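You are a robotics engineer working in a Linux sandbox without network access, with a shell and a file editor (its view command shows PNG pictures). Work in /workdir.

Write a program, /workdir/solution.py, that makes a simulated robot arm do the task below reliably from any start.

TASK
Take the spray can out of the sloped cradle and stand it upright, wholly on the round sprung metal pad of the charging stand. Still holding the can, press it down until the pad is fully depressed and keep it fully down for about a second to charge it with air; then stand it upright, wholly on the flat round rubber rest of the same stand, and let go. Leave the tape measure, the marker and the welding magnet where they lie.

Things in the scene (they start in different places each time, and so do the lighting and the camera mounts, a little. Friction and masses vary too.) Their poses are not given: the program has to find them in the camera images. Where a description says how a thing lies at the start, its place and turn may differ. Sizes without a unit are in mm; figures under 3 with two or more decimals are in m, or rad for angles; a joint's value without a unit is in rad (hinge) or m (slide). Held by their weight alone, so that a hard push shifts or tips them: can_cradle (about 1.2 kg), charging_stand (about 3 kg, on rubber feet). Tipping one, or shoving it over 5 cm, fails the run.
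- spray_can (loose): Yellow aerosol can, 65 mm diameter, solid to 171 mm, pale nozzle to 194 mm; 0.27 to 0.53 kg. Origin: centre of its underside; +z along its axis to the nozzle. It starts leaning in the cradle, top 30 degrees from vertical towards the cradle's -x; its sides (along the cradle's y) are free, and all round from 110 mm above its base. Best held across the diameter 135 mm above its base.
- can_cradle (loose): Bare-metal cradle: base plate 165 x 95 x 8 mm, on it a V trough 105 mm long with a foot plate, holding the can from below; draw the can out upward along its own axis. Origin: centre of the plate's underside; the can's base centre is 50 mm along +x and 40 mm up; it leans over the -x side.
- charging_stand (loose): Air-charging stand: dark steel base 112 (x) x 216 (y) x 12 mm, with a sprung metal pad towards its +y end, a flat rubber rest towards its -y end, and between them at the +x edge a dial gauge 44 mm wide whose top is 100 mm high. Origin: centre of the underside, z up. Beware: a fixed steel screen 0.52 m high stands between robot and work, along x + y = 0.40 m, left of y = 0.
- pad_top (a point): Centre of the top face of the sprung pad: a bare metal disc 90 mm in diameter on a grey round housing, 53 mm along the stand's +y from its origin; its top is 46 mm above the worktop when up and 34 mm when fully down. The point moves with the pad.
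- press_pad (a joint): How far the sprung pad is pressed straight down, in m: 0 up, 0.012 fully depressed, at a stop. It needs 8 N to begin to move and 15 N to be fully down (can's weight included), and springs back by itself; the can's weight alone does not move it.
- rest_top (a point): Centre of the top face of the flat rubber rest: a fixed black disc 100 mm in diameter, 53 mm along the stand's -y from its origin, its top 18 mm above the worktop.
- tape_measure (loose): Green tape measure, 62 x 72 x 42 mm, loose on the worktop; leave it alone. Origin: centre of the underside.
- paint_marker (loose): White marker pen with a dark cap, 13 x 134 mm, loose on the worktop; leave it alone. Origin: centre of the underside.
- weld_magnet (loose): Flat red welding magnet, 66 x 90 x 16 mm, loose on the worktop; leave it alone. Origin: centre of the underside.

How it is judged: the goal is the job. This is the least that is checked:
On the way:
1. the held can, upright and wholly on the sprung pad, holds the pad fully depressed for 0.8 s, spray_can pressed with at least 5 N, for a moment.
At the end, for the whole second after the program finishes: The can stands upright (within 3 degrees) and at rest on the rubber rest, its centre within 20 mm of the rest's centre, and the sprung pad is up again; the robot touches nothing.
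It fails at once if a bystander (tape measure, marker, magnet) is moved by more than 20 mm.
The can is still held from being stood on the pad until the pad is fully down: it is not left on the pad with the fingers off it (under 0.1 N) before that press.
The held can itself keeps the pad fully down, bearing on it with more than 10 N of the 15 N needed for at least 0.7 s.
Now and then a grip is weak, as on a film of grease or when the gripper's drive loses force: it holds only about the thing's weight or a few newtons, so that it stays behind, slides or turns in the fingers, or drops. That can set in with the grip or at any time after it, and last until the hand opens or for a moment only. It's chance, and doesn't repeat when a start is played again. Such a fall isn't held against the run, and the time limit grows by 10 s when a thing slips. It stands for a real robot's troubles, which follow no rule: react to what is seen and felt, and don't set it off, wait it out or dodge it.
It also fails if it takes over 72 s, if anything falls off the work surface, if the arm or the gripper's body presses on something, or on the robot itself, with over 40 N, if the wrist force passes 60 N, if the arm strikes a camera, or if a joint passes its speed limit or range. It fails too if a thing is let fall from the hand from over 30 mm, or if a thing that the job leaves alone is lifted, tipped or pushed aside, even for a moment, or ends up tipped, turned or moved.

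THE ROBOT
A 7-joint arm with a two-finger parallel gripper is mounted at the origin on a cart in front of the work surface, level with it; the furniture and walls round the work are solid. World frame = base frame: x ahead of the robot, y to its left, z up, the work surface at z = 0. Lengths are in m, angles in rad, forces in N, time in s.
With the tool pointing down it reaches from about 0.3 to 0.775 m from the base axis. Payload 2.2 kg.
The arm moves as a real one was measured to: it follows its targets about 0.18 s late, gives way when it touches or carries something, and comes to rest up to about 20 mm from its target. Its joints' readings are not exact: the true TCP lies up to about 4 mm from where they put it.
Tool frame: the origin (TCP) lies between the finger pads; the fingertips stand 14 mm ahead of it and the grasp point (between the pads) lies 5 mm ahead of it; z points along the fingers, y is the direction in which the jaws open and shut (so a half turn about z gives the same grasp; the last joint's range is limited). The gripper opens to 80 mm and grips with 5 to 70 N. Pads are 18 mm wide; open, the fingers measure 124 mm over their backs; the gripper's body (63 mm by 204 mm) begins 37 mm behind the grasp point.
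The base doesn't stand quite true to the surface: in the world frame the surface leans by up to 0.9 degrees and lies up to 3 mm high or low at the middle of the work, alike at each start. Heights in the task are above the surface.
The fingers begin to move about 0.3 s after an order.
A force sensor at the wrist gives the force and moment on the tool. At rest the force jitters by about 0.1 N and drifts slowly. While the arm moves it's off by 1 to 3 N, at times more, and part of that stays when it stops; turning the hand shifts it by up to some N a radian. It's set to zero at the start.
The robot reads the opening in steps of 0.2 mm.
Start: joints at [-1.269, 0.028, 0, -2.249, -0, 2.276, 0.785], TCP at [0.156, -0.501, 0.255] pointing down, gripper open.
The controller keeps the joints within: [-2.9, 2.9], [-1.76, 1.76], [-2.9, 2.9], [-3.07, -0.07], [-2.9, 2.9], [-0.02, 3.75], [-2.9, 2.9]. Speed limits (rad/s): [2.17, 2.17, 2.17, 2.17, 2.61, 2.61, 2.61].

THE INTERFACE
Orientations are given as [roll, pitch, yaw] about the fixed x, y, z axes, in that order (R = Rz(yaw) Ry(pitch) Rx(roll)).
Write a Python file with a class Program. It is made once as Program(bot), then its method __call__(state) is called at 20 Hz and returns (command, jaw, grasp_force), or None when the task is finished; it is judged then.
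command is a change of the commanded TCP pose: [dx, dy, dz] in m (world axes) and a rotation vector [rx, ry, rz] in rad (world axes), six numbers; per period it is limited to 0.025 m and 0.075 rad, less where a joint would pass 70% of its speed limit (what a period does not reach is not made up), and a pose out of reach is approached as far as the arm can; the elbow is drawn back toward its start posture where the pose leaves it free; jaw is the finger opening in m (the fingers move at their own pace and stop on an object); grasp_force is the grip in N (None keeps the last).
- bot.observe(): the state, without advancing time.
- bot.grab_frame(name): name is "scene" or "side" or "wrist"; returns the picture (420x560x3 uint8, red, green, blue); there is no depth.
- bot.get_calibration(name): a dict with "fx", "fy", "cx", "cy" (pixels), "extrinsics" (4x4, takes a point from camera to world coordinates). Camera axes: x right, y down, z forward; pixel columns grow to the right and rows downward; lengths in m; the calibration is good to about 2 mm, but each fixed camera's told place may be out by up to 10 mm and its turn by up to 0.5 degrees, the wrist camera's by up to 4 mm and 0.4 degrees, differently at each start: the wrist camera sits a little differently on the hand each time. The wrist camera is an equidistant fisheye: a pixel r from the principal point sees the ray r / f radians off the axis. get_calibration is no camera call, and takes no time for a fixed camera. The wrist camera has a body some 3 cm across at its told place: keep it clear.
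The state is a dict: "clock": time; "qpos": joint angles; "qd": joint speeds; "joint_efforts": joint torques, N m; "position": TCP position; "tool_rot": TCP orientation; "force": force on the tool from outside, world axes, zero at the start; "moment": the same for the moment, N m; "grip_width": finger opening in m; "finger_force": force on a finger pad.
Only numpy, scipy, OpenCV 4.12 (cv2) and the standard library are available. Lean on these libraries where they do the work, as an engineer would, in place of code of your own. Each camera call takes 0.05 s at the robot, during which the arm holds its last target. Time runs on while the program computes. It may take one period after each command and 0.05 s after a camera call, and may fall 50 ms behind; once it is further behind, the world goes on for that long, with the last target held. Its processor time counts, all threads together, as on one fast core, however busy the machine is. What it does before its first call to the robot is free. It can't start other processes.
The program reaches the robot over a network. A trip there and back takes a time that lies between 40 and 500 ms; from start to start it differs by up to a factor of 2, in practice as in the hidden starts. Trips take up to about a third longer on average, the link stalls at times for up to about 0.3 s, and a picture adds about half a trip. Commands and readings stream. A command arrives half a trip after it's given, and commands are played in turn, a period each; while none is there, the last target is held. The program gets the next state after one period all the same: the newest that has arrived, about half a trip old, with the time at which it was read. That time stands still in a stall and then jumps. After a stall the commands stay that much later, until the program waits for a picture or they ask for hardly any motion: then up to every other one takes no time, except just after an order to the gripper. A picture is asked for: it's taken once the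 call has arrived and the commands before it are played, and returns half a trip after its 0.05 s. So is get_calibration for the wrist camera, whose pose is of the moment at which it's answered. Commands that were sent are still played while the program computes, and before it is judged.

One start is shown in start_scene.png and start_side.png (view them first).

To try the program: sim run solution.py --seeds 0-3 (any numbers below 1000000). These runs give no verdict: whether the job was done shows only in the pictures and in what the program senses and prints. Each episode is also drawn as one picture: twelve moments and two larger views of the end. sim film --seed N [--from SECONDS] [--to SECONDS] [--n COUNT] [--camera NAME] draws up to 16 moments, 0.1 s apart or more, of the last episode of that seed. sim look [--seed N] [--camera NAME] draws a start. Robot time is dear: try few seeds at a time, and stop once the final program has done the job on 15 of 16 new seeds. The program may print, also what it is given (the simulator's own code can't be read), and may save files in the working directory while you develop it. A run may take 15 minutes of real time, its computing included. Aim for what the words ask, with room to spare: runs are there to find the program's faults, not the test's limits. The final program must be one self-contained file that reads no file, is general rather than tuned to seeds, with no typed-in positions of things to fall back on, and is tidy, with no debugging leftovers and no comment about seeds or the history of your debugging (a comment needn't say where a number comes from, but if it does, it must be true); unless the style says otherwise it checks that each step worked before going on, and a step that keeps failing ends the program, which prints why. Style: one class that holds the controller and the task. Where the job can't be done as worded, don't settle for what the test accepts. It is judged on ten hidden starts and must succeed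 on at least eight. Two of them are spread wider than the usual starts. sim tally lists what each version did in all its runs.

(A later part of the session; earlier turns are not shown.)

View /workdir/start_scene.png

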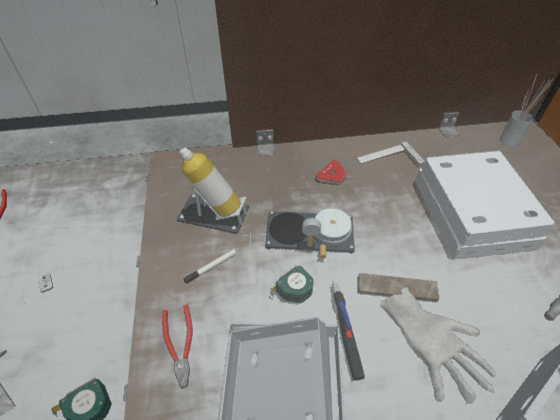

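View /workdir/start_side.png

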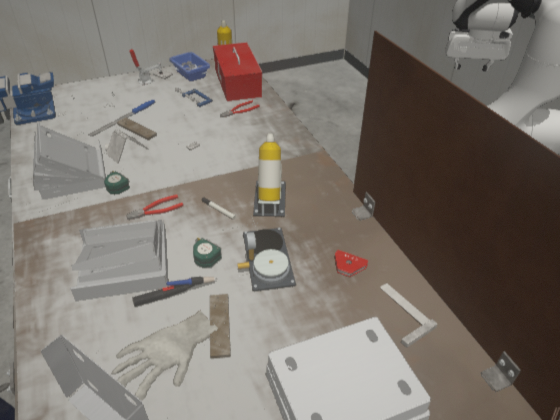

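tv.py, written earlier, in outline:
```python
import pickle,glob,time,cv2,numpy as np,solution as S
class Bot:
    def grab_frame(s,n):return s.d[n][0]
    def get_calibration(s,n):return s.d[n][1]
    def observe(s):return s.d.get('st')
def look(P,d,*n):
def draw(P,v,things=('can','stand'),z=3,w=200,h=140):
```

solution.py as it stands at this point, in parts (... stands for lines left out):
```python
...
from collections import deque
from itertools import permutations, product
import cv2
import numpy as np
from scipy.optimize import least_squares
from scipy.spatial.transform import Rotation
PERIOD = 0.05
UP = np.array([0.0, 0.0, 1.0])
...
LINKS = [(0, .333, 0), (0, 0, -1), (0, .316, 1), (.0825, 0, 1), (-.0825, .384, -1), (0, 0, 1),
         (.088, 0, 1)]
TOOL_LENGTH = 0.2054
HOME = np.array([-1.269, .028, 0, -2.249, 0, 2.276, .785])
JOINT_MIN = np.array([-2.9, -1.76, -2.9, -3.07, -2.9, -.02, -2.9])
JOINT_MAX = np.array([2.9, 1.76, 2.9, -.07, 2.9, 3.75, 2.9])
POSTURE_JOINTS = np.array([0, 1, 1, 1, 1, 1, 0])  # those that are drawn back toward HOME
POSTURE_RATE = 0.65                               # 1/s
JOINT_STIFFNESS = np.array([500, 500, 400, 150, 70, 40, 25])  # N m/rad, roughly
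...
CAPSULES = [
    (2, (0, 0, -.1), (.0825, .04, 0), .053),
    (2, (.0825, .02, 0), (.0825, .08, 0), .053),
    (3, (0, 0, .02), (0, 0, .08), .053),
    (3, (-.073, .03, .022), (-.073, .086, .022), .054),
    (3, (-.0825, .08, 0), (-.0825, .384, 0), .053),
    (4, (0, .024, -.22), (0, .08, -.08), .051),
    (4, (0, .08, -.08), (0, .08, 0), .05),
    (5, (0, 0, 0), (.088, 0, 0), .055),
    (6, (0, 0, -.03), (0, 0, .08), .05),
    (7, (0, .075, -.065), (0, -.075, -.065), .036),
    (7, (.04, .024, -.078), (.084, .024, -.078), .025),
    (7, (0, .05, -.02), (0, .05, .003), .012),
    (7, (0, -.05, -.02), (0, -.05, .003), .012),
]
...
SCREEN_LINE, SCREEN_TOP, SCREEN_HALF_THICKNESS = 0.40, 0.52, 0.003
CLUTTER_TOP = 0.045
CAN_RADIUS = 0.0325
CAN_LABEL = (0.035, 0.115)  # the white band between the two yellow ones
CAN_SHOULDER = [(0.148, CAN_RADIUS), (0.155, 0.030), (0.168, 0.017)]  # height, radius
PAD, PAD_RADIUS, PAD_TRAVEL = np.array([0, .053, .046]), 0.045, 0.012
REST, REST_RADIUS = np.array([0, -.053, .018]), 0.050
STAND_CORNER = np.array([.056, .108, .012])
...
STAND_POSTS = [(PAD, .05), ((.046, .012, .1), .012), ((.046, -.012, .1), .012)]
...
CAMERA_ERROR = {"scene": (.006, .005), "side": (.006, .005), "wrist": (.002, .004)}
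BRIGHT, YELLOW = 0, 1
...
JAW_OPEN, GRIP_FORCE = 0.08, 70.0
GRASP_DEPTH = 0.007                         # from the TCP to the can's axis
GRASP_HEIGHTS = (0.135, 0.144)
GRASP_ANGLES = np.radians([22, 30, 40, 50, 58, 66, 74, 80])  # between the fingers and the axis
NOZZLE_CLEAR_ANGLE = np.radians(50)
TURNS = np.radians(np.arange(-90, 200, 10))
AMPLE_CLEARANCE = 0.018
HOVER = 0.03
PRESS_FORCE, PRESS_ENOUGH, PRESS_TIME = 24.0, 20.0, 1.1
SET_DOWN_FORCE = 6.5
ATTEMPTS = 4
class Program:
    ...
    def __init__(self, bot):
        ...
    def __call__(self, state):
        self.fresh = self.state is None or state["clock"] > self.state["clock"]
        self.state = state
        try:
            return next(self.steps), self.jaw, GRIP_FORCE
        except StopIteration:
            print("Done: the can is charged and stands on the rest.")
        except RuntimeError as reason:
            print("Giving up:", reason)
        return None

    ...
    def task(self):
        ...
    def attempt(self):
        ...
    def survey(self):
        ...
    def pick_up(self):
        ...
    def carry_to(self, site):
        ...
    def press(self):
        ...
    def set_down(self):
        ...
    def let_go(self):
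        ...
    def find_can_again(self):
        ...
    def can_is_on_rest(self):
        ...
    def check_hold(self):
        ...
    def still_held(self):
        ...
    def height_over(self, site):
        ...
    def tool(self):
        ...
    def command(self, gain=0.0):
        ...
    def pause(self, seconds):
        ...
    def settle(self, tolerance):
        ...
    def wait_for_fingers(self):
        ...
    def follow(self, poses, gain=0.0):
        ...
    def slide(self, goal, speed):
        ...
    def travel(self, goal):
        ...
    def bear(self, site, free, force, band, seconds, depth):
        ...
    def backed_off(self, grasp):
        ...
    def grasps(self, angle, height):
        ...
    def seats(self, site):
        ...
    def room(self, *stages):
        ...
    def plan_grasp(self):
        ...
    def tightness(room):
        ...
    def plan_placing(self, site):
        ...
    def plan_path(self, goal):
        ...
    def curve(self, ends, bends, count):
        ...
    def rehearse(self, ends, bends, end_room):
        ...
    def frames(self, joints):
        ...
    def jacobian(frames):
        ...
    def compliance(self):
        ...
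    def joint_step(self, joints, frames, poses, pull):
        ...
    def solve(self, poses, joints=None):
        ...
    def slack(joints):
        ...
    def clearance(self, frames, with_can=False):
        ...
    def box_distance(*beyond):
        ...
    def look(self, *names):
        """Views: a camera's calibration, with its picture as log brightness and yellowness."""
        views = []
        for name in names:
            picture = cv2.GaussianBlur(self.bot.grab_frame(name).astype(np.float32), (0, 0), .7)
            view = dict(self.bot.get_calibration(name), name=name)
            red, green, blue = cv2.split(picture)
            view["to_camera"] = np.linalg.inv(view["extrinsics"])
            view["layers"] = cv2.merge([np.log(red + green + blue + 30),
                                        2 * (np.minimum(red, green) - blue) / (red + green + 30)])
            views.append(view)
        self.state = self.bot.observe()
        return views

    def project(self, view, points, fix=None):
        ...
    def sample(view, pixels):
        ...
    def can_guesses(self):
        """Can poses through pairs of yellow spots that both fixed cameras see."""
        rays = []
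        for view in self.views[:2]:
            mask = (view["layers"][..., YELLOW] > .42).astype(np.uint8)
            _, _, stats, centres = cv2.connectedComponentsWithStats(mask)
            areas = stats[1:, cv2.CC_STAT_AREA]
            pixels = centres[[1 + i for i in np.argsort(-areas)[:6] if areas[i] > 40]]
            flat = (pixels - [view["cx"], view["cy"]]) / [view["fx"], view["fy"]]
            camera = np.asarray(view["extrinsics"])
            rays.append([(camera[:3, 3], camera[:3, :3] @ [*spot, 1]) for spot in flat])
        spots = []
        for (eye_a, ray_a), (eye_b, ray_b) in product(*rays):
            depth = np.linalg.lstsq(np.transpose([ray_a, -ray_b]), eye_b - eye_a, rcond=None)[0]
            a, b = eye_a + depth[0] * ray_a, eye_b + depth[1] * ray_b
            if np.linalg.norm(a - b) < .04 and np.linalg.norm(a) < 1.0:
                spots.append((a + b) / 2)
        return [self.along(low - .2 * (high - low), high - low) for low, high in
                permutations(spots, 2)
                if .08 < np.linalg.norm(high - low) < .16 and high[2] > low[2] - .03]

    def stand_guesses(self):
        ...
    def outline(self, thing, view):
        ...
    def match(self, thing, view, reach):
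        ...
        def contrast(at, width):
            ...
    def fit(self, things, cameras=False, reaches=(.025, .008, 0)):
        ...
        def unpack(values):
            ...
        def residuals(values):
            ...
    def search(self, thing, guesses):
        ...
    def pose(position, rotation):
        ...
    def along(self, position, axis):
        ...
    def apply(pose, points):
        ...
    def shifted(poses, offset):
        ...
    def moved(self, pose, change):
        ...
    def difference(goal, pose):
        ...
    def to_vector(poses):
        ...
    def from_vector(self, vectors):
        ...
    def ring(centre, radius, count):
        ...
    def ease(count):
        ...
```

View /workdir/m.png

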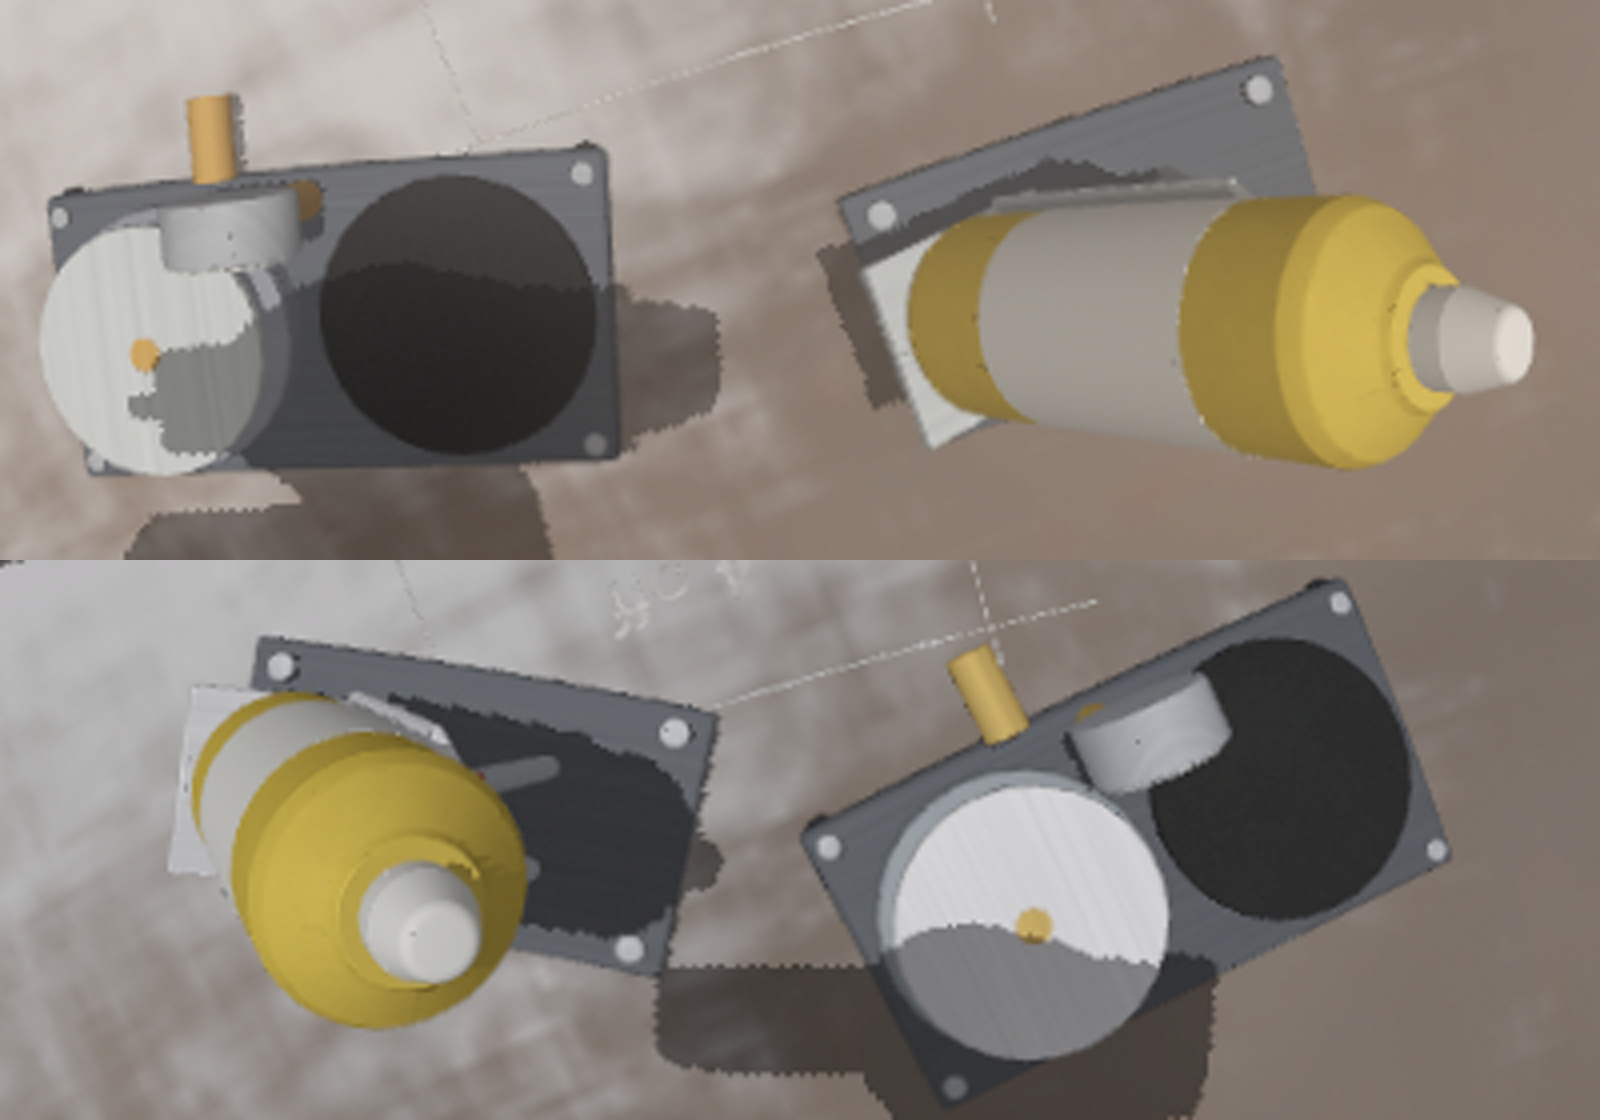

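```bash
cd /workdir; python3 -c "
import cv2,numpy as np
o=[]
for i in list(range(5,37)):
    im=cv2.GaussianBlur(cv2.imread('pics/look_%d.png'%i).astype('f'),(0,0),.7)[100:340,110:430];b,g,r=cv2.split(im);y=2*(np.minimum(r,g)-b)/(r+g+30);s=np.sort(y.ravel())[::-1];print(i,s[[100,500,800,2500]].round(2),end=' | ');o.append(y)
cv2.imwrite('m.png',np.vstack([np.hstack(o[i:i+4]) for i in (0,4,16,20)])*255)"
```

View /workdir/m.png

```text
5 [0.43 0.4  0.31 0.11] | 6 [0.46 0.45 0.36 0.12] | 7 [0.42 0.39 0.3  0.1 ] | 8 [0.43 0.42 0.36 0.1 ] | 9 [0.42 0.38 0.3  0.11] | 10 [0.46 0.45 0.4  0.11] | 11 [0.41 0.39 0.34 0.11] | 12 [0.46 0.45 0.4  0.12] | 13 [0.46 0.4  0.31 0.11] | 14 [0.47 0.45 0.41 0.11] | 15 [0.41 0.37 0.27 0.09] | 16 [0.47 0.45 0.42 0.12] | 17 [0.47 0.45 0.34 0.12] | 18 [0.46 0.44 0.4  0.12] | 19 [0.43 0.42 0.37 0.1 ] | 20 [0.47 0.46 0.38 0.12] | 21 [0.67 0.59 0.37 0.15] | 22 [0.81 0.54 0.2  0.16] | 23 [0.82 0.77 0.52 0.15] | 24 [0.65 0.5  0.26 0.14] | 25 [0.64 0.57 0.42 0.15] | 26 [0.6  0.43 0.19 0.15] | 27 [0.5  0.37 0.31 0.16] | 28 [0.63 0.54 0.36 0.16] | 29 [0.79 0.65 0.21 0.16] | 30 [0.77 0.58 0.18 0.16] | 31 [0.79 0.67 0.32 0.16] | 32 [0.82 0.78 0.62 0.16] | 33 [0.82 0.65 0.31 0.17] | 34 [0.82 0.77 0.47 0.17] | 35 [0.78 0.56 0.23 0.15] | 36 [0.8  0.63 0.27 0.16] | 
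[ WARN:0@0.301] global loadsave.cpp:1063 imwrite_ Unsupported depth image for selected encoder is fallbacked to CV_8U.
```

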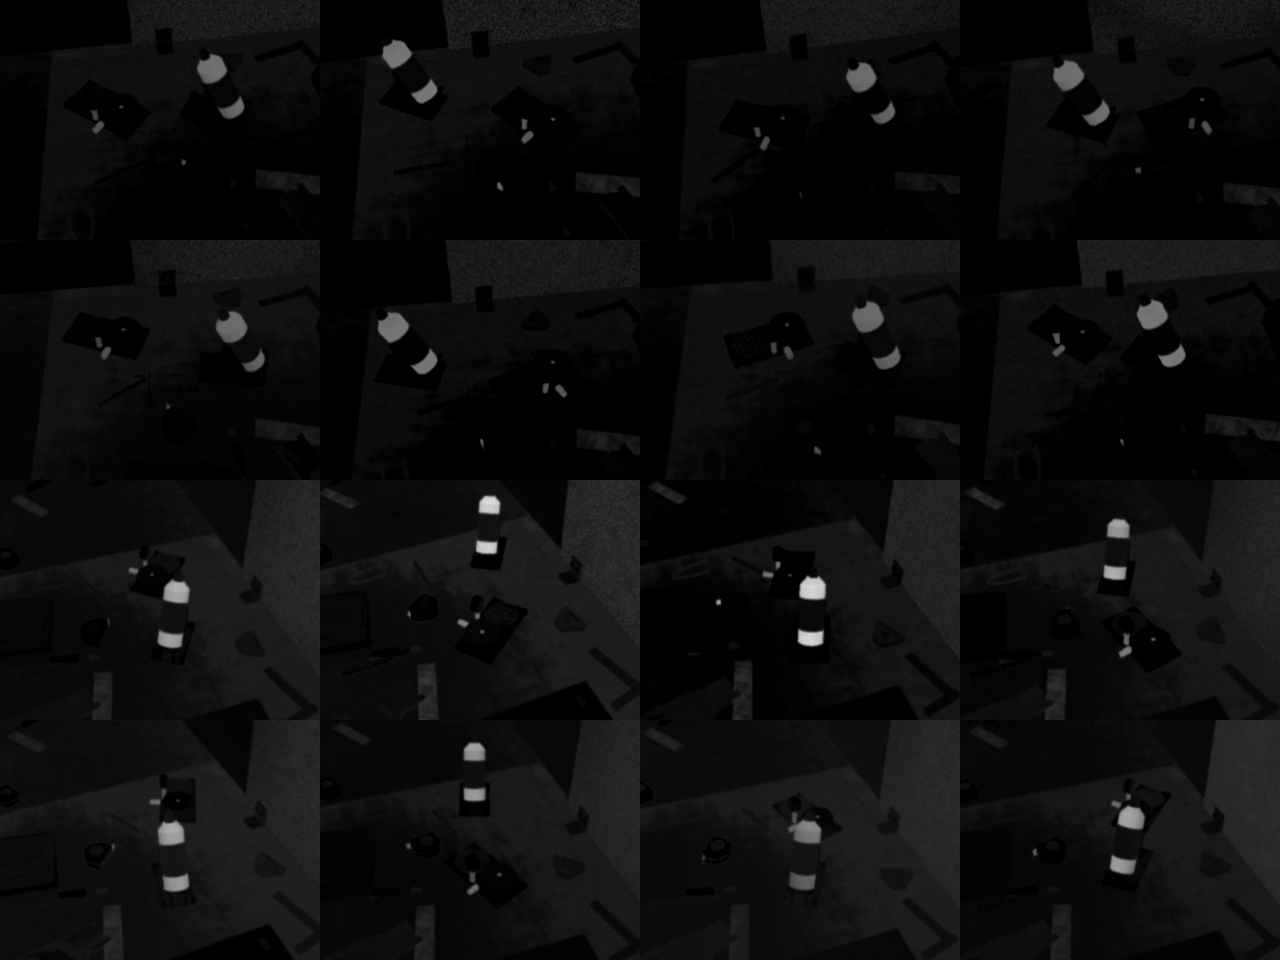

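```bash
cd /workdir; sed -i 's/2 \* (np.minimum(red/3 * (np.minimum(red/; s/YELLOW\] > .42/YELLOW] > .37/' solution.py; export OMP_NUM_THREADS=1 OPENBLAS_NUM_THREADS=1; python3 tv.py
```

View /workdir/m.png

```text
1 [[ 0.1149 -0.4977  0.8597]
 [ 0.4821  0.4677  0.0289]] True 0.04040980339050293
[array([0.5732, 0.1786]), array([0.4879, 0.2334]), array([0.5732, 0.1966]), array([0.5011, 0.3992])] True 0.22616362571716309
 can [0.4867 0.4519 0.0553] lean 31.0 az -78.9 pad [0.5301 0.2096 0.0477] rest [0.6152 0.1465 0.0194] n [0.0065 0.0051]
0.8356256760668526 0.260664701461792 [-0.0004 -0.0015 -0.0006 -0.0059 -0.0066  0.0219]
 can [0.4987 0.4338 0.0446] lean 29.7 az -78.9 pad [0.5448 0.1954 0.0474] rest [0.6261 0.128  0.0179] n [ 0.0183 -0.0002]
0.8424083242513267 0.31122660636901855 [-0.0039  0.0015 -0.0011 -0.0019  0.      0.0214]
 can [0.5    0.4355 0.0418] lean 29.4 az -79.3 pad [0.5454 0.1958 0.0441] rest [0.6267 0.1283 0.0149] n [0.0149 0.001 ]
0.748090388053959 0.3928496837615967 [-0.0039  0.0016 -0.0014 -0.0017 -0.0002  0.0216]
 can [0.4999 0.4357 0.0417] lean 29.6 az -79.4 pad [0.5453 0.1957 0.0437] rest [0.6266 0.1282 0.0146] n [0.0156 0.0015]
[[np.float64(1.0), np.float64(1.0), np.float64(0.71), np.float64(0.95), np.float64(0.85), np.float64(0.21)], [np.float64(0.77), np.float64(0.62), np.float64(0.89), np.float64(0.75), np.float64(0.89), np.float64(0.31)]] {'scene': array([ 0.012 , -0.0087, -0.0052, -0.0007,  0.0075, -0.0203]), 'side': array([ 0.0103,  0.0057,  0.0013, -0.0109, -0.0064, -0.0096]), 'wrist': array([-0.0039,  0.0016, -0.0014, -0.0017, -0.0002,  0.0216])}
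1 [[ 0.3501 -0.4141  0.8402]
 [ 0.5224  0.2228  0.0232]] True 0.04147934913635254
[array([0.4404, 0.4284]), array([0.7704, 0.4056]), array([0.4264, 0.4159]), array([0.405, 0.528])] True 0.12712931632995605
 can [0.5238 0.2076 0.0281] lean 31.9 az -47.1 pad [0.4114 0.4736 0.0407] rest [0.4572 0.3781 0.0125] n [ 0.0034 -0.0001]
0.8846296049514333 0.26410937309265137 [-0.0039  0.0022  0.0012  0.0033 -0.008   0.0179]
 can [0.5316 0.2005 0.0425] lean 30.1 az -46.3 pad [0.4176 0.4629 0.0429] rest [0.4584 0.3653 0.0142] n [ 0.0088 -0.0039]
0.8888222481629825 0.33290672302246094 [-0.0046  0.0042  0.0009  0.0061 -0.0071  0.0185]
 can [0.5318 0.2008 0.0417] lean 30.4 az -46.5 pad [0.4177 0.4639 0.0423] rest [0.4583 0.3663 0.0133] n [ 0.0118 -0.0052]
0.8186425774661069 0.39244985580444336 [-0.0041  0.004   0.      0.0051 -0.0079  0.0187]
 can [0.5315 0.1999 0.0401] lean 29.8 az -45.8 pad [0.4174 0.4641 0.0411] rest [0.4581 0.3665 0.0122] n [ 0.011  -0.0043]
[[np.float64(0.93), np.float64(1.0), np.float64(0.8), np.float64(0.92), np.float64(0.98), np.float64(0.64)], [np.float64(0.84), np.float64(0.85), np.float64(0.81), np.float64(0.91), np.float64(0.83), np.float64(0.23)]] {'scene': array([ 0.0038,  0.0044, -0.0013, -0.0024,  0.0067, -0.019 ]), 'side': array([ 0.0077, -0.001 , -0.0004, -0.0045, -0.0021, -0.0126]), 'wrist': array([-0.0041,  0.004 ,  0.    ,  0.0051, -0.0079,  0.0187])}
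```

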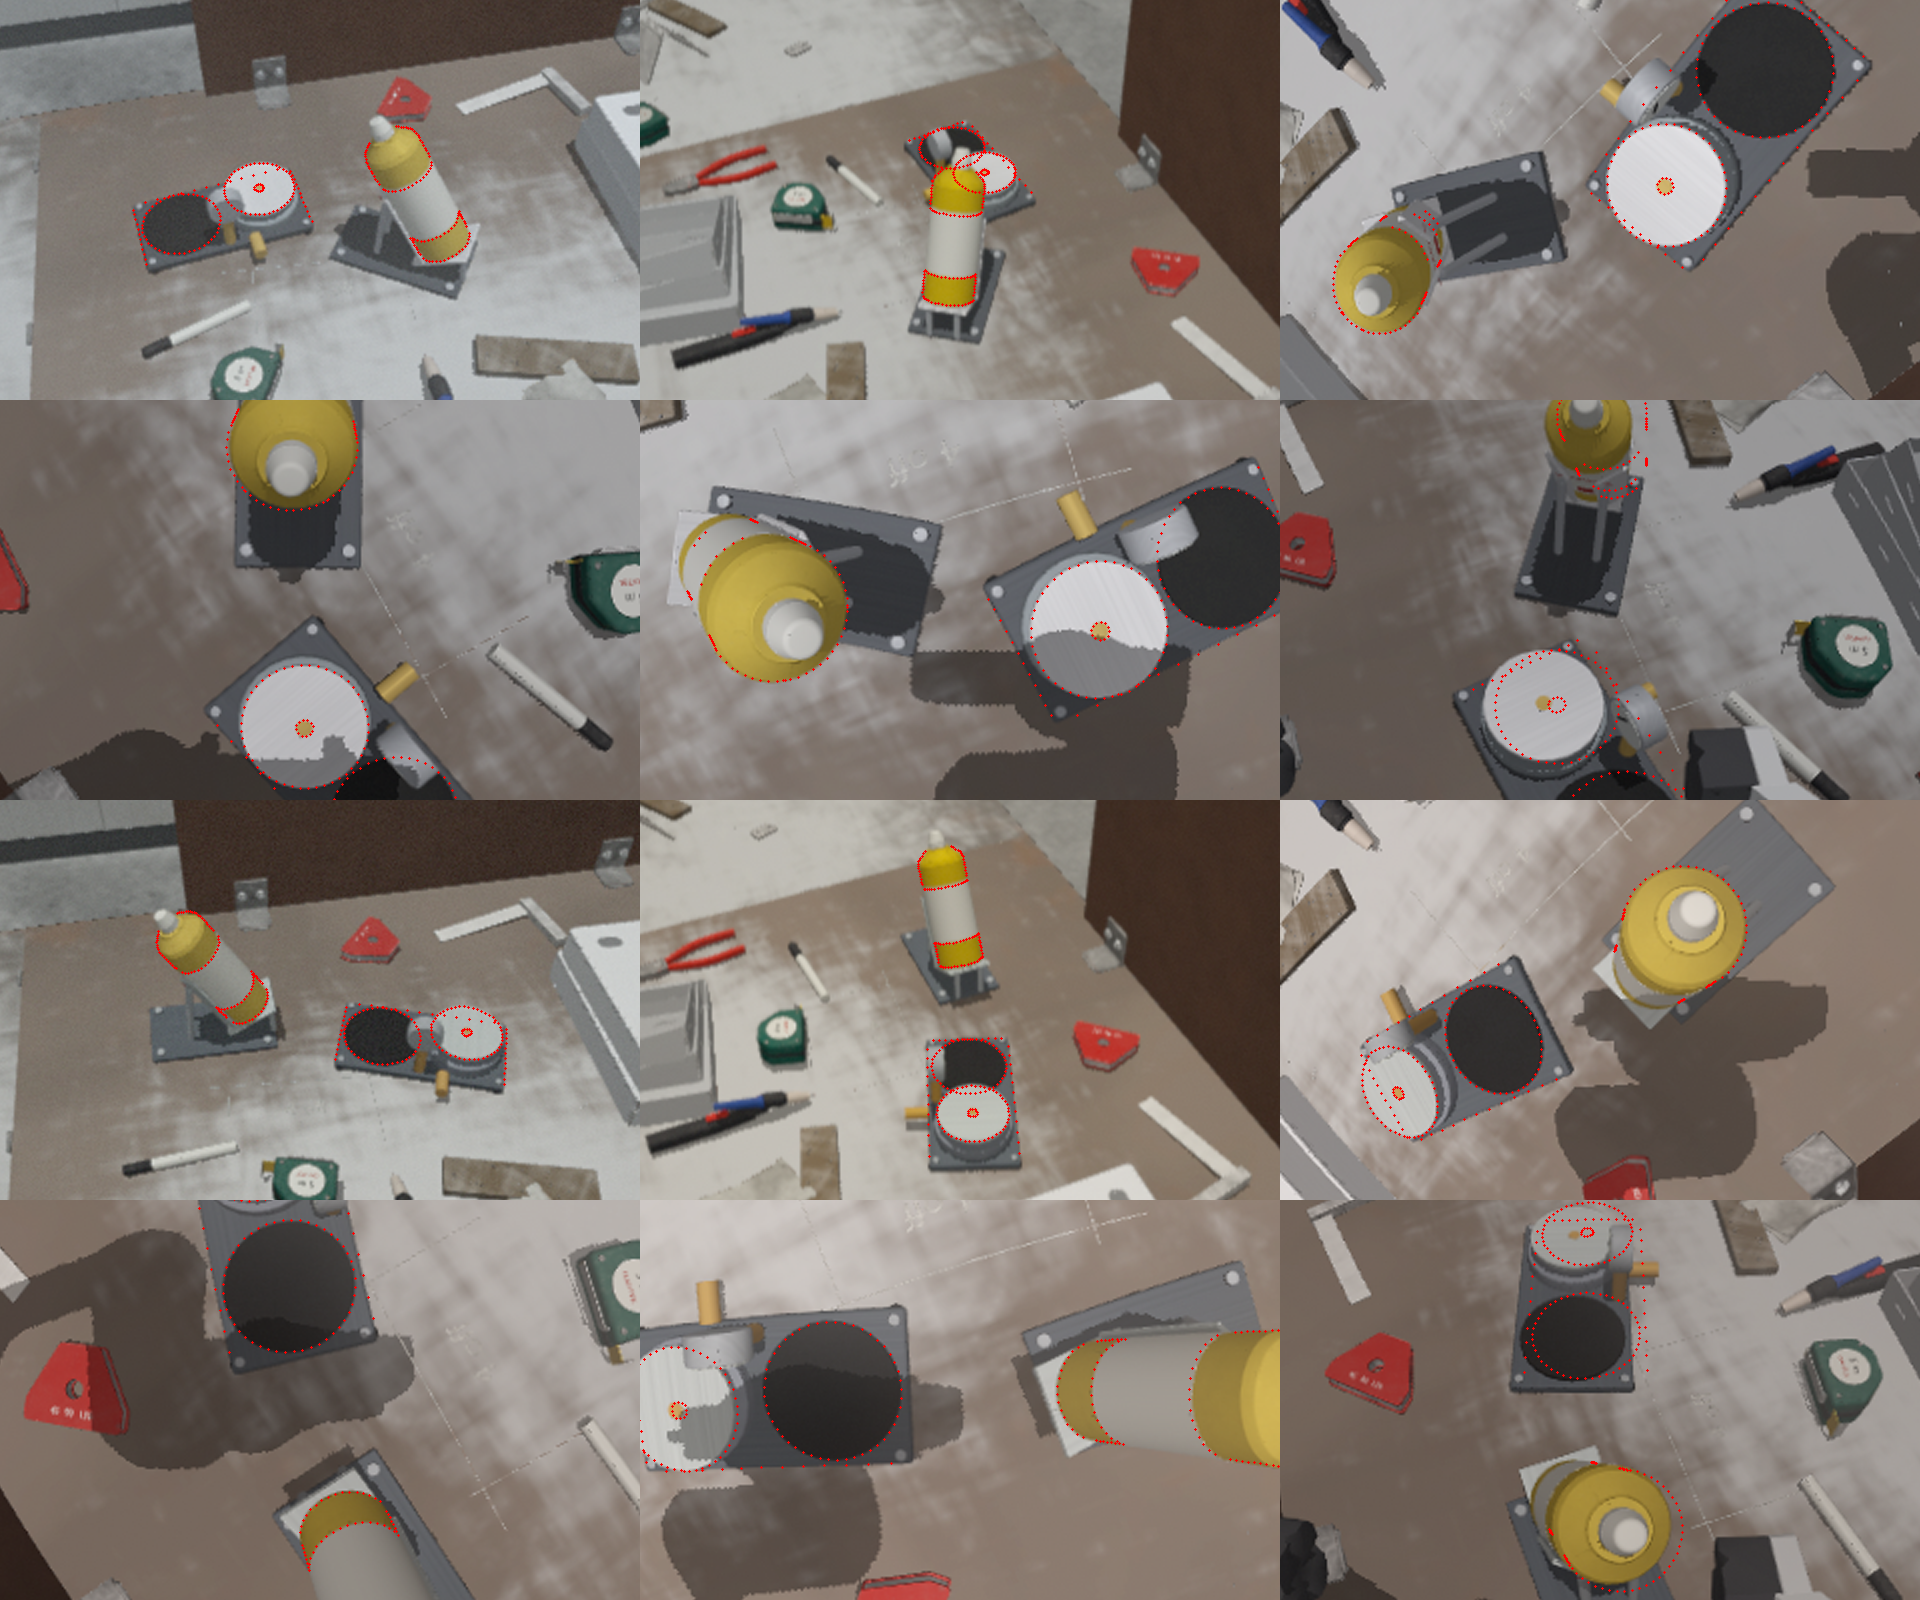

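```bash
cd /workdir; cat > ba.py <<'E'
from tv import *
from scipy.optimize import least_squares
from scipy.spatial.transform import Rotation as R
for f in sorted(glob.glob('data/q_*.pkl')):
    pics=pickle.load(open(f,'rb'))[1];P=S.Program(Bot())
    P.views=look(P,pics[0],'scene','side');P.search('can',P.can_guesses());P.search('stand',P.stand_guesses())
    for i in(2,4,3,5):
        v=look(P,pics[i],'wrist');v[0]['q']=pics[i]['st']['qpos'];P.views+=v;v=v[0]
        v['M']=v['to_camera']@P.frames(v['q'][None])[0,7];print(v['M'][:3,3],R.from_matrix(v['M'][:3,:3]).as_rotvec())
    P.fit(['can','stand'],True)
    M=[(t,k,v,P.match(t,v,.015)) for t in P.things for k,v in enumerate(P.views)]
    for name,sj,si,sv in[('none',0,0,0),('joints',.005,0,0),('intr',0,1,0),('both',.005,1,0),('perview',0,0,1)]:
        sc=np.r_[[.05]*12,[.006]*12,[.002]*3,[.004]*3,[sj]*7,np.array([.01,3,3])*si,np.tile([.0015]*3+[.004]*3,4)*sv]
        def res(x):
            y=x*sc;T={t:P.moved(P.things[t],y[6*i:6*i+6]) for i,t in enumerate(P.things)};o=[x]
            for t,k,v,(p,px,n,_) in M:
                v=dict(v)
                if k>=2:
                    v['to_camera']=P.moved(np.eye(4),y[40+6*(k-2):46+6*(k-2)])@v['M']@np.linalg.inv(P.frames(v['q'][None]+y[30:37])[0,7]);v['fx']=v['fy']=v['fx']*(1+y[37]);v['cx']+=y[38];v['cy']+=y[39]
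                j=12+6*min(k,2);r=((P.project(v,P.apply(T[t],p),y[j:j+6])-px)*n).sum(1);o.append(r/(1+r*r)**.25)
            res.T=T;return np.concatenate(o)
        r=least_squares(res,sc*0,max_nfev=25);y=r.x*sc;res(r.x)
        print(name,'%.0f'%r.cost,'can',res.T['can'][:3,3],'pad',P.apply(res.T['stand'],S.PAD),res.T['stand'][:2,2],'\n   fix',y[12:30],'\n   ',y[30:40] if not sv else y[40:])
E
export OMP_NUM_THREADS=1 OPENBLAS_NUM_THREADS=1; python3 ba.py
```

```text
[-0.0238  0.0475  0.1044] [ 0.3099  0.3106 -1.5492]
[-0.0238  0.0475  0.1044] [ 0.3099  0.3106 -1.5492]
[-0.0238  0.0475  0.1044] [ 0.3099  0.3106 -1.5492]
[-0.0238  0.0475  0.1044] [ 0.3099  0.3106 -1.5492]
none 473 can [0.5002 0.4346 0.0384] pad [0.544  0.194  0.0427] [0.0279 0.0185] 
   fix [ 0.012  -0.0113 -0.0054 -0.0031  0.0078 -0.0295  0.0113 -0.0038  0.0041 -0.0172 -0.0084 -0.0153 -0.0033  0.0025 -0.0019  0.0035 -0.0053  0.0214] 
    [0. 0. 0. 0. 0. 0. 0. 0. 0. 0.]
joints 145 can [0.4887 0.45   0.0458] pad [0.5377 0.2112 0.0465] [ 0.0298 -0.0058] 
   fix [ 0.0005 -0.0059 -0.0021  0.0005  0.002  -0.0058 -0.0009 -0.001   0.0034 -0.0087 -0.     -0.0023  0.0004  0.002   0.0035 -0.0009 -0.0096  0.0122] 
    [ 0.0022  0.0017  0.0097 -0.0065  0.021  -0.     -0.0241  0.      0.      0.    ]
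intr 468 can [0.5003 0.4347 0.0382] pad [0.5441 0.1939 0.0428] [0.0269 0.0225] 
   fix [ 0.0114 -0.0114 -0.0045 -0.0032  0.0086 -0.0312  0.0113 -0.0057  0.0052 -0.0186 -0.0084 -0.0158 -0.0017  0.0031 -0.0032  0.0029  0.0032  0.0212] 
    [ 0.      0.      0.     -0.      0.     -0.     -0.     -0.0042 -3.9931 -0.6934]
both 141 can [0.4883 0.4496 0.0453] pad [0.5372 0.2107 0.0462] [ 0.0284 -0.0025] 
   fix [ 0.0003 -0.0059 -0.0027  0.0002  0.0023 -0.0069 -0.0012 -0.002   0.0038 -0.0095 -0.0003 -0.0026  0.0013  0.002   0.0014 -0.0009 -0.0037  0.013 ] 
    [ 0.0023  0.0035  0.0106 -0.0072  0.0199  0.0003 -0.0221 -0.0069 -2.7531 -0.1322]
perview 173 can [0.4963 0.4383 0.0416] pad [0.5425 0.199  0.0449] [0.0268 0.0054] 
   fix [ 0.0094 -0.0094 -0.0057 -0.0025  0.006  -0.0202  0.0074 -0.001   0.002  -0.0141 -0.0057 -0.0092 -0.0003  0.002  -0.0004 -0.0024 -0.0063  0.0216] 
    [ 0.0012 -0.0006 -0.0018  0.0042  0.002   0.0072  0.0017  0.0002 -0.0007 -0.0054 -0.0004  0.0055  0.0002 -0.0003 -0.0031  0.0052  0.0032  0.004  -0.0033  0.0019  0.0053 -0.0065 -0.0111  0.005 ]
[-0.0238  0.0475  0.1044] [ 0.3099  0.3106 -1.5492]
[-0.0238  0.0475  0.1044] [ 0.3099  0.3106 -1.5492]
[-0.0238  0.0475  0.1044] [ 0.3099  0.3106 -1.5492]
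[-0.0238  0.0475  0.1044] [ 0.3099  0.3106 -1.5492]
none 408 can [0.5317 0.2005 0.04  ] pad [0.4156 0.4636 0.0383] [ 0.0176 -0.0025] 
   fix [ 0.0026  0.0042 -0.0014 -0.0025  0.0078 -0.0233  0.0036 -0.0053  0.0028 -0.0065  0.0002 -0.0107 -0.0009  0.002  -0.0007  0.0011 -0.0157  0.0215] 
    [0. 0. 0. 0. 0. 0. 0. 0. 0. 0.]
joints 160 can [0.5271 0.213  0.0434] pad [0.4094 0.4747 0.0489] [ 0.0222 -0.0186] 
   fix [-0.0031  0.0033  0.0015 -0.0045  0.0001 -0.0024  0.0014 -0.0022 -0.0004 -0.0007  0.0018 -0.0004 -0.0023  0.0023  0.0032 -0.0013 -0.0093  0.0143] 
    [-0.0009 -0.0002  0.0039 -0.0053  0.023   0.0013 -0.0256  0.      0.      0.    ]
intr 395 can [0.5319 0.2004 0.0399] pad [0.4162 0.4637 0.0396] [ 0.0197 -0.0064] 
   fix [ 0.0024  0.0047 -0.0012 -0.0022  0.008  -0.0223  0.0042 -0.0037  0.0006 -0.0056 -0.     -0.0118  0.0017  0.0022 -0.0065 -0.0002 -0.0081  0.0212] 
    [ 0.      0.      0.      0.     -0.     -0.      0.     -0.016  -4.6074 -0.5586]
both 156 can [0.5264 0.213  0.0433] pad [0.4088 0.4746 0.0494] [ 0.024  -0.0202] 
   fix [-0.0036  0.0037  0.0006 -0.0047  0.0001 -0.0017  0.0013 -0.0014 -0.0015 -0.      0.0014  0.0001 -0.0011  0.0022  0.0008 -0.0006 -0.0036  0.0149] 
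    [-0.0012 -0.0004  0.0062 -0.0068  0.0217  0.0017 -0.0234 -0.008  -2.9863  0.0781]
perview 167 can [0.5285 0.2014 0.043 ] pad [0.4136 0.4645 0.043 ] [ 0.0189 -0.0028] 
   fix [ 0.0017  0.0044 -0.0022 -0.0056  0.0063 -0.0208  0.0051 -0.0036  0.0003 -0.0062 -0.0021 -0.0088 -0.0008  0.0009  0.0008 -0.0004 -0.0121  0.0164] 
    [-0.0005 -0.0005  0.0002  0.004   0.0015  0.0074  0.0007  0.0008  0.0002 -0.0024  0.0027  0.0043  0.0009  0.0003 -0.0022  0.006  -0.0029  0.0062 -0.0016 -0.0001  0.0023 -0.0081 -0.0134 -0.0015]
```

```bash
cd /workdir; { cat solution.py; cat <<'E'

import pickle,time
Base=Program
class Program(Base):
    def task(s):
        s.wanted = s.commanded = s.tool()
        pics=[]
        def snap():
            pics.append({n:(s.bot.grab_frame(n),s.bot.get_calibration(n)) for n in('scene','side','wrist')}|{'st':s.bot.observe()})
        snap()
        s.views = s.look("scene", "side");s.search("can", s.can_guesses()); s.search("stand", s.stand_guesses())
        s.cradle = s.apply(s.things["can"], .06 * UP) + .03 * UP
        try:
          for p,y,t in [((.55,.2,.36),0,0),((.52,.36,.36),-55,0),((.55,.2,.36),0,0),((.55,.25,.36),70,0),((.58,.28,.36),150,0),((.55,.25,.36),70,0),((.6,.12,.34),110,-35),((.64,.0,.3),110,-70),((.6,.12,.34),110,-35),((.5,.2,.38),40,-25)]:
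            yield from s.travel(s.pose(p,Rotation.from_euler('xyz',[180,t,y],degrees=True)));yield from s.pause(.3);snap();print(s.state['clock'],s.state['qpos'].round(2),s.clearance(s.frames(s.state['qpos'][None])))
        finally: pickle.dump(pics,open('/workdir/data/k_%d.pkl'%(time.time()*1000),'wb'))
E
} > probe5.py; sim run probe5.py --seeds 2
```

```text
seed 2: stopped at 0.63 s: the program stopped with an error, or used up its computing time (0.63 s)
  peaks (forces smoothed over 0.04 s; joint_speed as a share of its limit): {'wrist_N': 0.05, 'joint_speed': 0.0}
  printed:
    Traceback (most recent call last):
      File "/workdir/probe5.py", line 105, in __call__
        return next(self.steps), self.jaw, GRIP_FORCE
               ~~~~^^^^^^^^^^^^
      File "/workdir/probe5.py", line 824, in task
        yield from s.travel(s.pose(p,Rotation.from_euler('xyz',[180,t,y],degrees=True)));yield from s.pause(.3);snap();print(s.state['clock'],s.state['qpos'].round(2),s.clearance(s.frames(s.state['qpos'][None])))
        ^^^^^^^^^^^^^^^^^^^^^^^^^^^^^^^^^^^^^^^^^^^^^^^^^^^^^^^^^^^^^^^^^^^^^^^^^^^^^^^^
      File "/workdir/probe5.py", line 319, in travel
        return (yield from self.follow(self.plan_path(goal)))
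                                       ~~~~~~~~~~~~~~^^^^^^
      File "/workdir/probe5.py", line 429, in plan_path
        end_room = self.clearance(self.frames(end_joints), with_can=True) - .002
                   ~~~~~~~~~~~~~~^^^^^^^^^^^^^^^^^^^^^^^^^^^^^^^^^^^^^^^^
      File "/workdir/probe5.py", line 538, in clearance
        points = np.einsum("mnij,nj->mni", frames[:, link, :3, :3], centres) + frames[:, link, :3, 3]
                 ~~~~~~~~~~~~~~~~~~~~~~~~~~~~~~~~~~~~~~~~~~~~~~~~~~~~~~~~~~~~^~~~~~~~~~~~~~~~~~~~~~~~
    ValueError: operands could not be broadcast together with shapes (2,86,3) (86,2,3) 
1 run
```

```bash
cd /workdir; python3 - <<'E'
for f in('solution.py','probe5.py'):
    s=open(f).read()
    s=s.replace('''points = np.einsum("mnij,nj->mni", frames[:, link, :3, :3], centres) + frames[:, link, :3, 3]''','''carriers = frames[:, link, :3]
        points = np.einsum("mnij,nj->mni", carriers[..., :3], centres) + carriers[..., 3]''')
    open(f,'w').write(s)
E
cat > dry.py <<'E'
import sys,time,numpy as np,solution as S
from solution import *
np.set_printoptions(precision=2,suppress=True,linewidth=220)
class D(S.Program):
    def look(s,*n):s.t+=.13*len(n);return [0]*len(n)
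    def can_guesses(s):return []
    stand_guesses=can_guesses
    def fit(s,*a,**k):return 1
    def search(s,t,g):
        if g:s.things[t]=g[0]
        return True
    def note(s,n):
        v=s.to_vector(s.tool());s.o.append('%s y%d t%d c%.0f'%(n,*np.degrees(v[[3,5]]),1000*s.clearance(s.frames(s.q))[0].min()))
    def bear(s,site,free,force,*a):
        d=s.height_over(site)+(.012 if force>15 else 0);yield from s.slide(s.shifted(s.wanted,-d*UP),.015)
        if force>15:yield from s.pause(1.5)
        if d>0:s.note('pad' if site is PAD else 'rest')
        return True
    def wait_for_fingers(s):
        yield from s.pause(.8)
        if s.jaw==0:g=np.linalg.inv(s.things['can'])@s.tool();s.note('grasp th%.0f h%.0f'%(np.degrees(np.arccos(-g[2,2])),1000*s.apply(g,GRASP_DEPTH*UP)[2]))
def run(seed):
    r=np.random.default_rng(seed);P=D(None);P.t=0;P.o=[];left=seed%2
    c=(np.array([.515,.39]) if left else np.array([.615,.13]))+r.uniform(-.055,.055,2)
    P.things['stand']=P.pose([*c,0],Rotation.from_euler('z',r.uniform(-8,66),degrees=True))
    az=np.radians(r.uniform(-88,-42));a=np.array([.5*np.cos(az),.5*np.sin(az),.866])
    while 1:
        n=(np.array([.64,.11]) if left else np.array([.52,.35]))+r.uniform(-.06,.06,2)
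        if np.linalg.norm(n-.095*a[:2]-c)>.21:break
    P.things['can']=P.along([*(n-.19*a[:2]),.04],a)
    P.q=HOME[None].copy();cmd=P.frames(P.q)[0,7];m=np.ones(2);t0=time.process_time();vm=0
    while 1:
        F=P.frames(P.q);T=F[0,7];m=np.minimum(m,P.clearance(F)[0]) if P.cradle is not None else m
        o=P(dict(clock=P.t,qpos=P.q[0],position=T[:3,3],tool_rot=Rotation.from_matrix(T[:3,:3]).as_euler('xyz'),force=np.zeros(3),moment=np.zeros(3),finger_force=70*(P.jaw==0),joint_efforts=np.zeros(7),grip_width=max(P.jaw,.065)))
        if o is None:break
        cmd=P.moved(cmd,o[0]);P.t+=.05;q=P.q
        for k in(.033,0):P.q=P.q+P.joint_step(P.q,P.frames(P.q),cmd[None],k)
        vm=max(vm,abs(P.q-q).max()*20)
    st=P.things['stand'];return '%d noz%s pad%s rest%s r%.2f t%.0f cpu%.1f v%.1f min%s | %s'%(seed,n,P.apply(st,PAD)[:2],P.apply(st,REST)[:2],np.hypot(*P.apply(st,REST)[:2]),P.t,time.process_time()-t0,vm,(m*1000).round(),' | '.join(P.o))
def quiet(seed):
    import io,contextlib
    b=io.StringIO()
    with contextlib.redirect_stdout(b):x=run(seed)
    return x+' '+b.getvalue().replace('Done: the can is charged and stands on the rest.','').replace('\n',' ')
if __name__=='__main__':
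    from multiprocessing import Pool
    for x in Pool(4).imap(quiet,range(int(sys.argv[1]),int(sys.argv[2]))):print(x)
E
export OMP_NUM_THREADS=1 OPENBLAS_NUM_THREADS=1; python3 dry.py 0 32 && sim run probe5.py --seeds 2
```

```text
0 noz[0.56 0.4 ] pad[0.63 0.16] rest[0.63 0.05] r0.63 t37 cpu1.6 v1.3 min[ 1. 25.] | grasp th30 h144 y-53 t-5 c5 | pad y-50 t-30 c1 | grasp th74 h135 y100 t-74 c40 | rest y100 t-74 c46 The rest is out of reach with this grasp: changing it on the pad.  
1 noz[0.62 0.1 ] pad[0.51 0.49] rest[0.52 0.39] r0.65 t30 cpu1.3 v1.3 min[ 4. 18.] | grasp th30 h135 y113 t-57 c18 | pad y30 t-29 c4 | rest y-40 t-30 c8  
2 noz[0.53 0.38] pad[0.55 0.14] rest[0.63 0.08] r0.64 t40 cpu1.6 v1.4 min[-2. 30.] | grasp th30 h144 y-71 t0 c9 | pad y190 t-30 c-2 | grasp th74 h135 y120 t-74 c30 | rest y120 t-74 c26 The rest is out of reach with this grasp: changing it on the pad.  
3 noz[0.59 0.1 ] pad[0.43 0.39] rest[0.51 0.33] r0.61 t34 cpu1.7 v1.5 min[ 5. 25.] | grasp th30 h135 y119 t-59 c13 | pad y180 t-30 c12 | rest y-40 t-30 c5  
4 noz[0.53 0.34] pad[0.62 0.15] rest[0.71 0.11] r0.72 t38 cpu1.6 v1.2 min[ 3. 30.] | grasp th30 h144 y-71 t0 c6 | pad y-70 t-30 c4 | grasp th74 h135 y100 t-74 c35 | rest y100 t-74 c22 The rest is out of reach with this grasp: changing it on the pad.  
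5 noz[0.59 0.1 ] pad[0.52 0.47] rest[0.58 0.38] r0.69 t29 cpu1.2 v1.5 min[ 3. 29.] | grasp th30 h144 y118 t-59 c15 | pad y0 t-29 c11 | rest y-10 t-29 c3  
6 noz[0.58 0.37] pad[0.6  0.16] rest[0.64 0.06] r0.64 t37 cpu1.7 v1.2 min[ 2. 29.] | grasp th30 h144 y-52 t-1 c4 | pad y-60 t-30 c2 | grasp th74 h135 y110 t-74 c34 | rest y110 t-74 c50 The rest is out of reach with this grasp: changing it on the pad.  
7 noz[0.62 0.15] pad[0.49 0.47] rest[0.57 0.4 ] r0.70 t39 cpu1.6 v1.1 min[ 5. 22.] | grasp th40 h135 y108 t-69 c17 | pad y-19 t-39 c9 | grasp th22 h144 y-30 t-22 c19 | rest y0 t-21 c5 The rest is out of reach with this grasp: changing it on the pad.  
8 noz[0.51 0.33] pad[0.58 0.23] rest[0.61 0.13] r0.62 t34 cpu1.5 v1.4 min[-2. 18.] | grasp th30 h135 y-76 t-3 c10 | pad y-60 t-29 c6 | grasp th30 h144 y-60 t-30 c14 | rest y-70 t-30 c-2 The rest is out of reach with this grasp: changing it on the pad.  
9 noz[0.58 0.1 ] pad[0.52 0.41] rest[0.59 0.32] r0.67 t32 cpu1.3 v1.1 min[ 4. 31.] | grasp th30 h144 y121 t-59 c15 | pad y-29 t-29 c13 | rest y-30 t-29 c4  
10 noz[0.52 0.31] pad[0.62 0.13] rest[0.71 0.07] r0.71 t39 cpu1.6 v1.3 min[ 4. 32.] | grasp th22 h144 y-88 t7 c8 | pad y-80 t-22 c4 | grasp th66 h135 y100 t-66 c30 | rest y100 t-66 c30 The rest is out of reach with this grasp: changing it on the pad.  
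11 noz[0.6  0.16] pad[0.44 0.43] rest[0.51 0.35] r0.61 t44 cpu1.8 v1.2 min[ 3. 26.] | grasp th40 h144 y116 t-67 c6 | pad y110 t-40 c3 | grasp th22 h135 y-40 t-22 c17 | rest y-50 t-22 c8 The rest is out of reach with this grasp: changing it on the pad.  
12 noz[0.57 0.39] pad[0.58 0.23] rest[0.59 0.13] r0.61 t22 cpu1.1 v1.3 min[ 4. 25.] | grasp th30 h144 y-43 t-6 c4 | pad y-60 t-30 c9 The rest is out of reach with this grasp: changing it on the pad. Giving up: no grasp of the can keeps the arm clear of the screen and the bench 
13 noz[0.59 0.16] pad[0.51 0.46] rest[0.6 0.4] r0.72 t39 cpu1.7 v1.4 min[-1. 20.] | grasp th40 h135 y117 t-69 c6 | pad y-9 t-39 c9 | grasp th22 h144 y-10 t-21 c16 | rest y30 t-21 c-1 The rest is out of reach with this grasp: changing it on the pad.  
14 noz[0.54 0.36] pad[0.61 0.15] rest[0.69 0.08] r0.69 t31 cpu1.3 v1.5 min[-1. 26.] | grasp th58 h135 y-49 t-28 c10 | pad y120 t-58 c4 | rest y100 t-58 c31  
15 noz[0.65 0.07] pad[0.52 0.48] rest[0.55 0.37] r0.67 t29 cpu1.3 v1.4 min[ 4. 18.] | grasp th30 h135 y72 t-57 c15 | pad y10 t-29 c6 | rest y-30 t-30 c4  
16 noz[0.53 0.29] pad[0.62 0.18] rest[0.62 0.07] r0.63 t27 cpu1.2 v1.1 min[-5.  1.] | grasp th74 h144 y109 t-103 c-3 | pad y110 t-74 c32 | rest y110 t-74 c53  
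17 noz[0.61 0.1 ] pad[0.52 0.4 ] rest[0.58 0.31] r0.66 t31 cpu1.2 v1.1 min[ 4. 22.] | grasp th30 h135 y101 t-59 c15 | pad y-39 t-29 c13 | rest y-40 t-30 c4  
18 noz[0.58 0.36] pad[0.59 0.21] rest[0.62 0.1 ] r0.62 t38 cpu1.6 v1.2 min[ 5. 28.] | grasp th30 h144 y-62 t-2 c5 | pad y-60 t-29 c8 | grasp th80 h135 y120 t-80 c17 | rest y120 t-80 c29 The rest is out of reach with this grasp: changing it on the pad.  
19 noz[0.62 0.14] pad[0.49 0.49] rest[0.52 0.39] r0.65 t33 cpu1.3 v1.1 min[ 3. 31.] | grasp th40 h144 y90 t-69 c9 | pad y-20 t-39 c8 | rest y-30 t-40 c5  
20 noz[0.51 0.3 ] pad[0.59 0.18] rest[0.59 0.07] r0.60 t40 cpu1.6 v1.4 min[ 4. 21.] | grasp th22 h135 y-77 t7 c8 | pad y-70 t-21 c4 | grasp th80 h135 y110 t-80 c36 | rest y110 t-80 c44 The rest is out of reach with this grasp: changing it on the pad.  
21 noz[0.66 0.17] pad[0.51 0.44] rest[0.58 0.36] r0.69 t38 cpu1.6 v1.2 min[ 3. 23.] | grasp th40 h135 y99 t-69 c16 | pad y-30 t-39 c9 | grasp th22 h144 y-30 t-22 c18 | rest y-10 t-21 c3 The rest is out of reach with this grasp: changing it on the pad.  
22 noz[0.52 0.41] pad[0.6  0.15] rest[0.6  0.04] r0.60 t38 cpu1.6 v1.3 min[-3. 24.] | grasp th30 h135 y-51 t0 c11 | pad y-60 t-30 c-3 | grasp th74 h135 y110 t-74 c42 | rest y110 t-74 c44 The rest is out of reach with this grasp: changing it on the pad.  
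23 noz[0.66 0.15] pad[0.53 0.46] rest[0.54 0.35] r0.64 t32 cpu1.3 v1.2 min[ 4. 30.] | grasp th40 h144 y90 t-69 c15 | pad y-9 t-39 c5 | rest y-30 t-40 c4  
24 noz[0.53 0.36] pad[0.57 0.16] rest[0.63 0.08] r0.63 t41 cpu1.6 v1.3 min[ 3. 30.] | grasp th22 h144 y-78 t7 c9 | pad y190 t-22 c3 | grasp th80 h135 y110 t-80 c35 | rest y110 t-80 c54 The rest is out of reach with this grasp: changing it on the pad.  
25 noz[0.58 0.07] pad[0.47 0.39] rest[0.49 0.28] r0.56 t30 cpu1.2 v1.1 min[ 1. 27.] | grasp th30 h144 y127 t-58 c25 | pad y120 t-30 c7 | rest y190 t-30 c1  
26 noz[0.56 0.36] pad[0.62 0.15] rest[0.61 0.05] r0.61 t34 cpu1.3 v1.4 min[-4. 21.] | grasp th58 h135 y-41 t-28 c8 | pad y120 t-58 c3 | rest y120 t-58 c35  
27 noz[0.69 0.14] pad[0.54 0.42] rest[0.54 0.32] r0.62 t31 cpu1.2 v1.3 min[ 5. 28.] | grasp th30 h144 y92 t-58 c8 | pad y-19 t-29 c12 | rest y-50 t-30 c8  
28 noz[0.47 0.33] pad[0.61 0.21] rest[0.69 0.14] r0.71 t39 cpu1.7 v1.4 min[-1. 22.] | grasp th22 h144 y190 t-18 c-1 | pad y-50 t-21 c5 | grasp th80 h135 y110 t-80 c24 | rest y100 t-80 c28 The rest is out of reach with this grasp: changing it on the pad.  
29 noz[0.6  0.05] pad[0.44 0.44] rest[0.49 0.34] r0.60 t33 cpu1.3 v1.3 min[ 8. 24.] | grasp th22 h135 y109 t-51 c12 | pad y160 t-22 c12 | rest y-50 t-21 c8  
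30 noz[0.55 0.39] pad[0.59 0.18] rest[0.58 0.07] r0.59 t40 cpu1.7 v1.4 min[ 4. 29.] | grasp th22 h144 y-42 t6 c6 | pad y-70 t-22 c4 | grasp th80 h135 y110 t-80 c37 | rest y110 t-80 c44 The rest is out of reach with this grasp: changing it on the pad.  
31 noz[0.66 0.05] pad[0.52 0.38] rest[0.59 0.3 ] r0.67 t28 cpu1.2 v1.3 min[ 4. 24.] | grasp th22 h144 y74 t-44 c16 | pad y-49 t-21 c17 | rest y-40 t-21 c4  
seed 2: ran (25.05 s, 0.89 s of it while the program computed)
  peaks (forces smoothed over 0.04 s; joint_speed as a share of its limit): {'wrist_N': 1.51, 'joint_speed': 0.58}
  printed:
    4.0583 [-0.15  0.09  0.52 -1.9  -0.04  1.98  1.19] [[0.05348174 0.23282233]]
    6.0 [ 0.31  0.23  0.33 -1.73 -0.08  1.95  2.38] [[0.07218807 0.20697544]]
    7.95 [ 0.21  0.12  0.15 -1.85 -0.04  1.96  1.18] [[0.05764666 0.23739772]]
    10.15 [ 0.28  0.13  0.15 -1.84 -0.04  1.97  0.05] [[0.06308032 0.21889123]]
    12.625 [ 0.31  0.27  0.16 -1.67 -0.04  1.94 -1.33] [[0.06836822 0.23839121]]
    15.0167 [ 0.42  0.18  0.   -1.78 -0.01  1.94 -0.04] [[0.06685789 0.22011787]]
    16.9417 [ 0.06  0.28 -0.05 -1.73  0.58  1.76 -1.27] [[0.01474551 0.22228228]]
    18.9667 [-0.39  0.75  0.15 -1.3   0.85  1.28 -1.43] [[0.04063327 0.21727404]]
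    21.0583 [-0.19  0.33  0.26 -1.67  0.53  1.75 -1.26] [[0.01903139 0.22911635]]
    23.3 [ 0.03 -0.23  0.32 -2.33  0.39  2.48  0.15] [[-0.00425819  0.24186464]]
    Done: the can is charged and stands on the rest.
seed 2 drawn, picture: /workdir/pics/film_12_2.png
1 run
```

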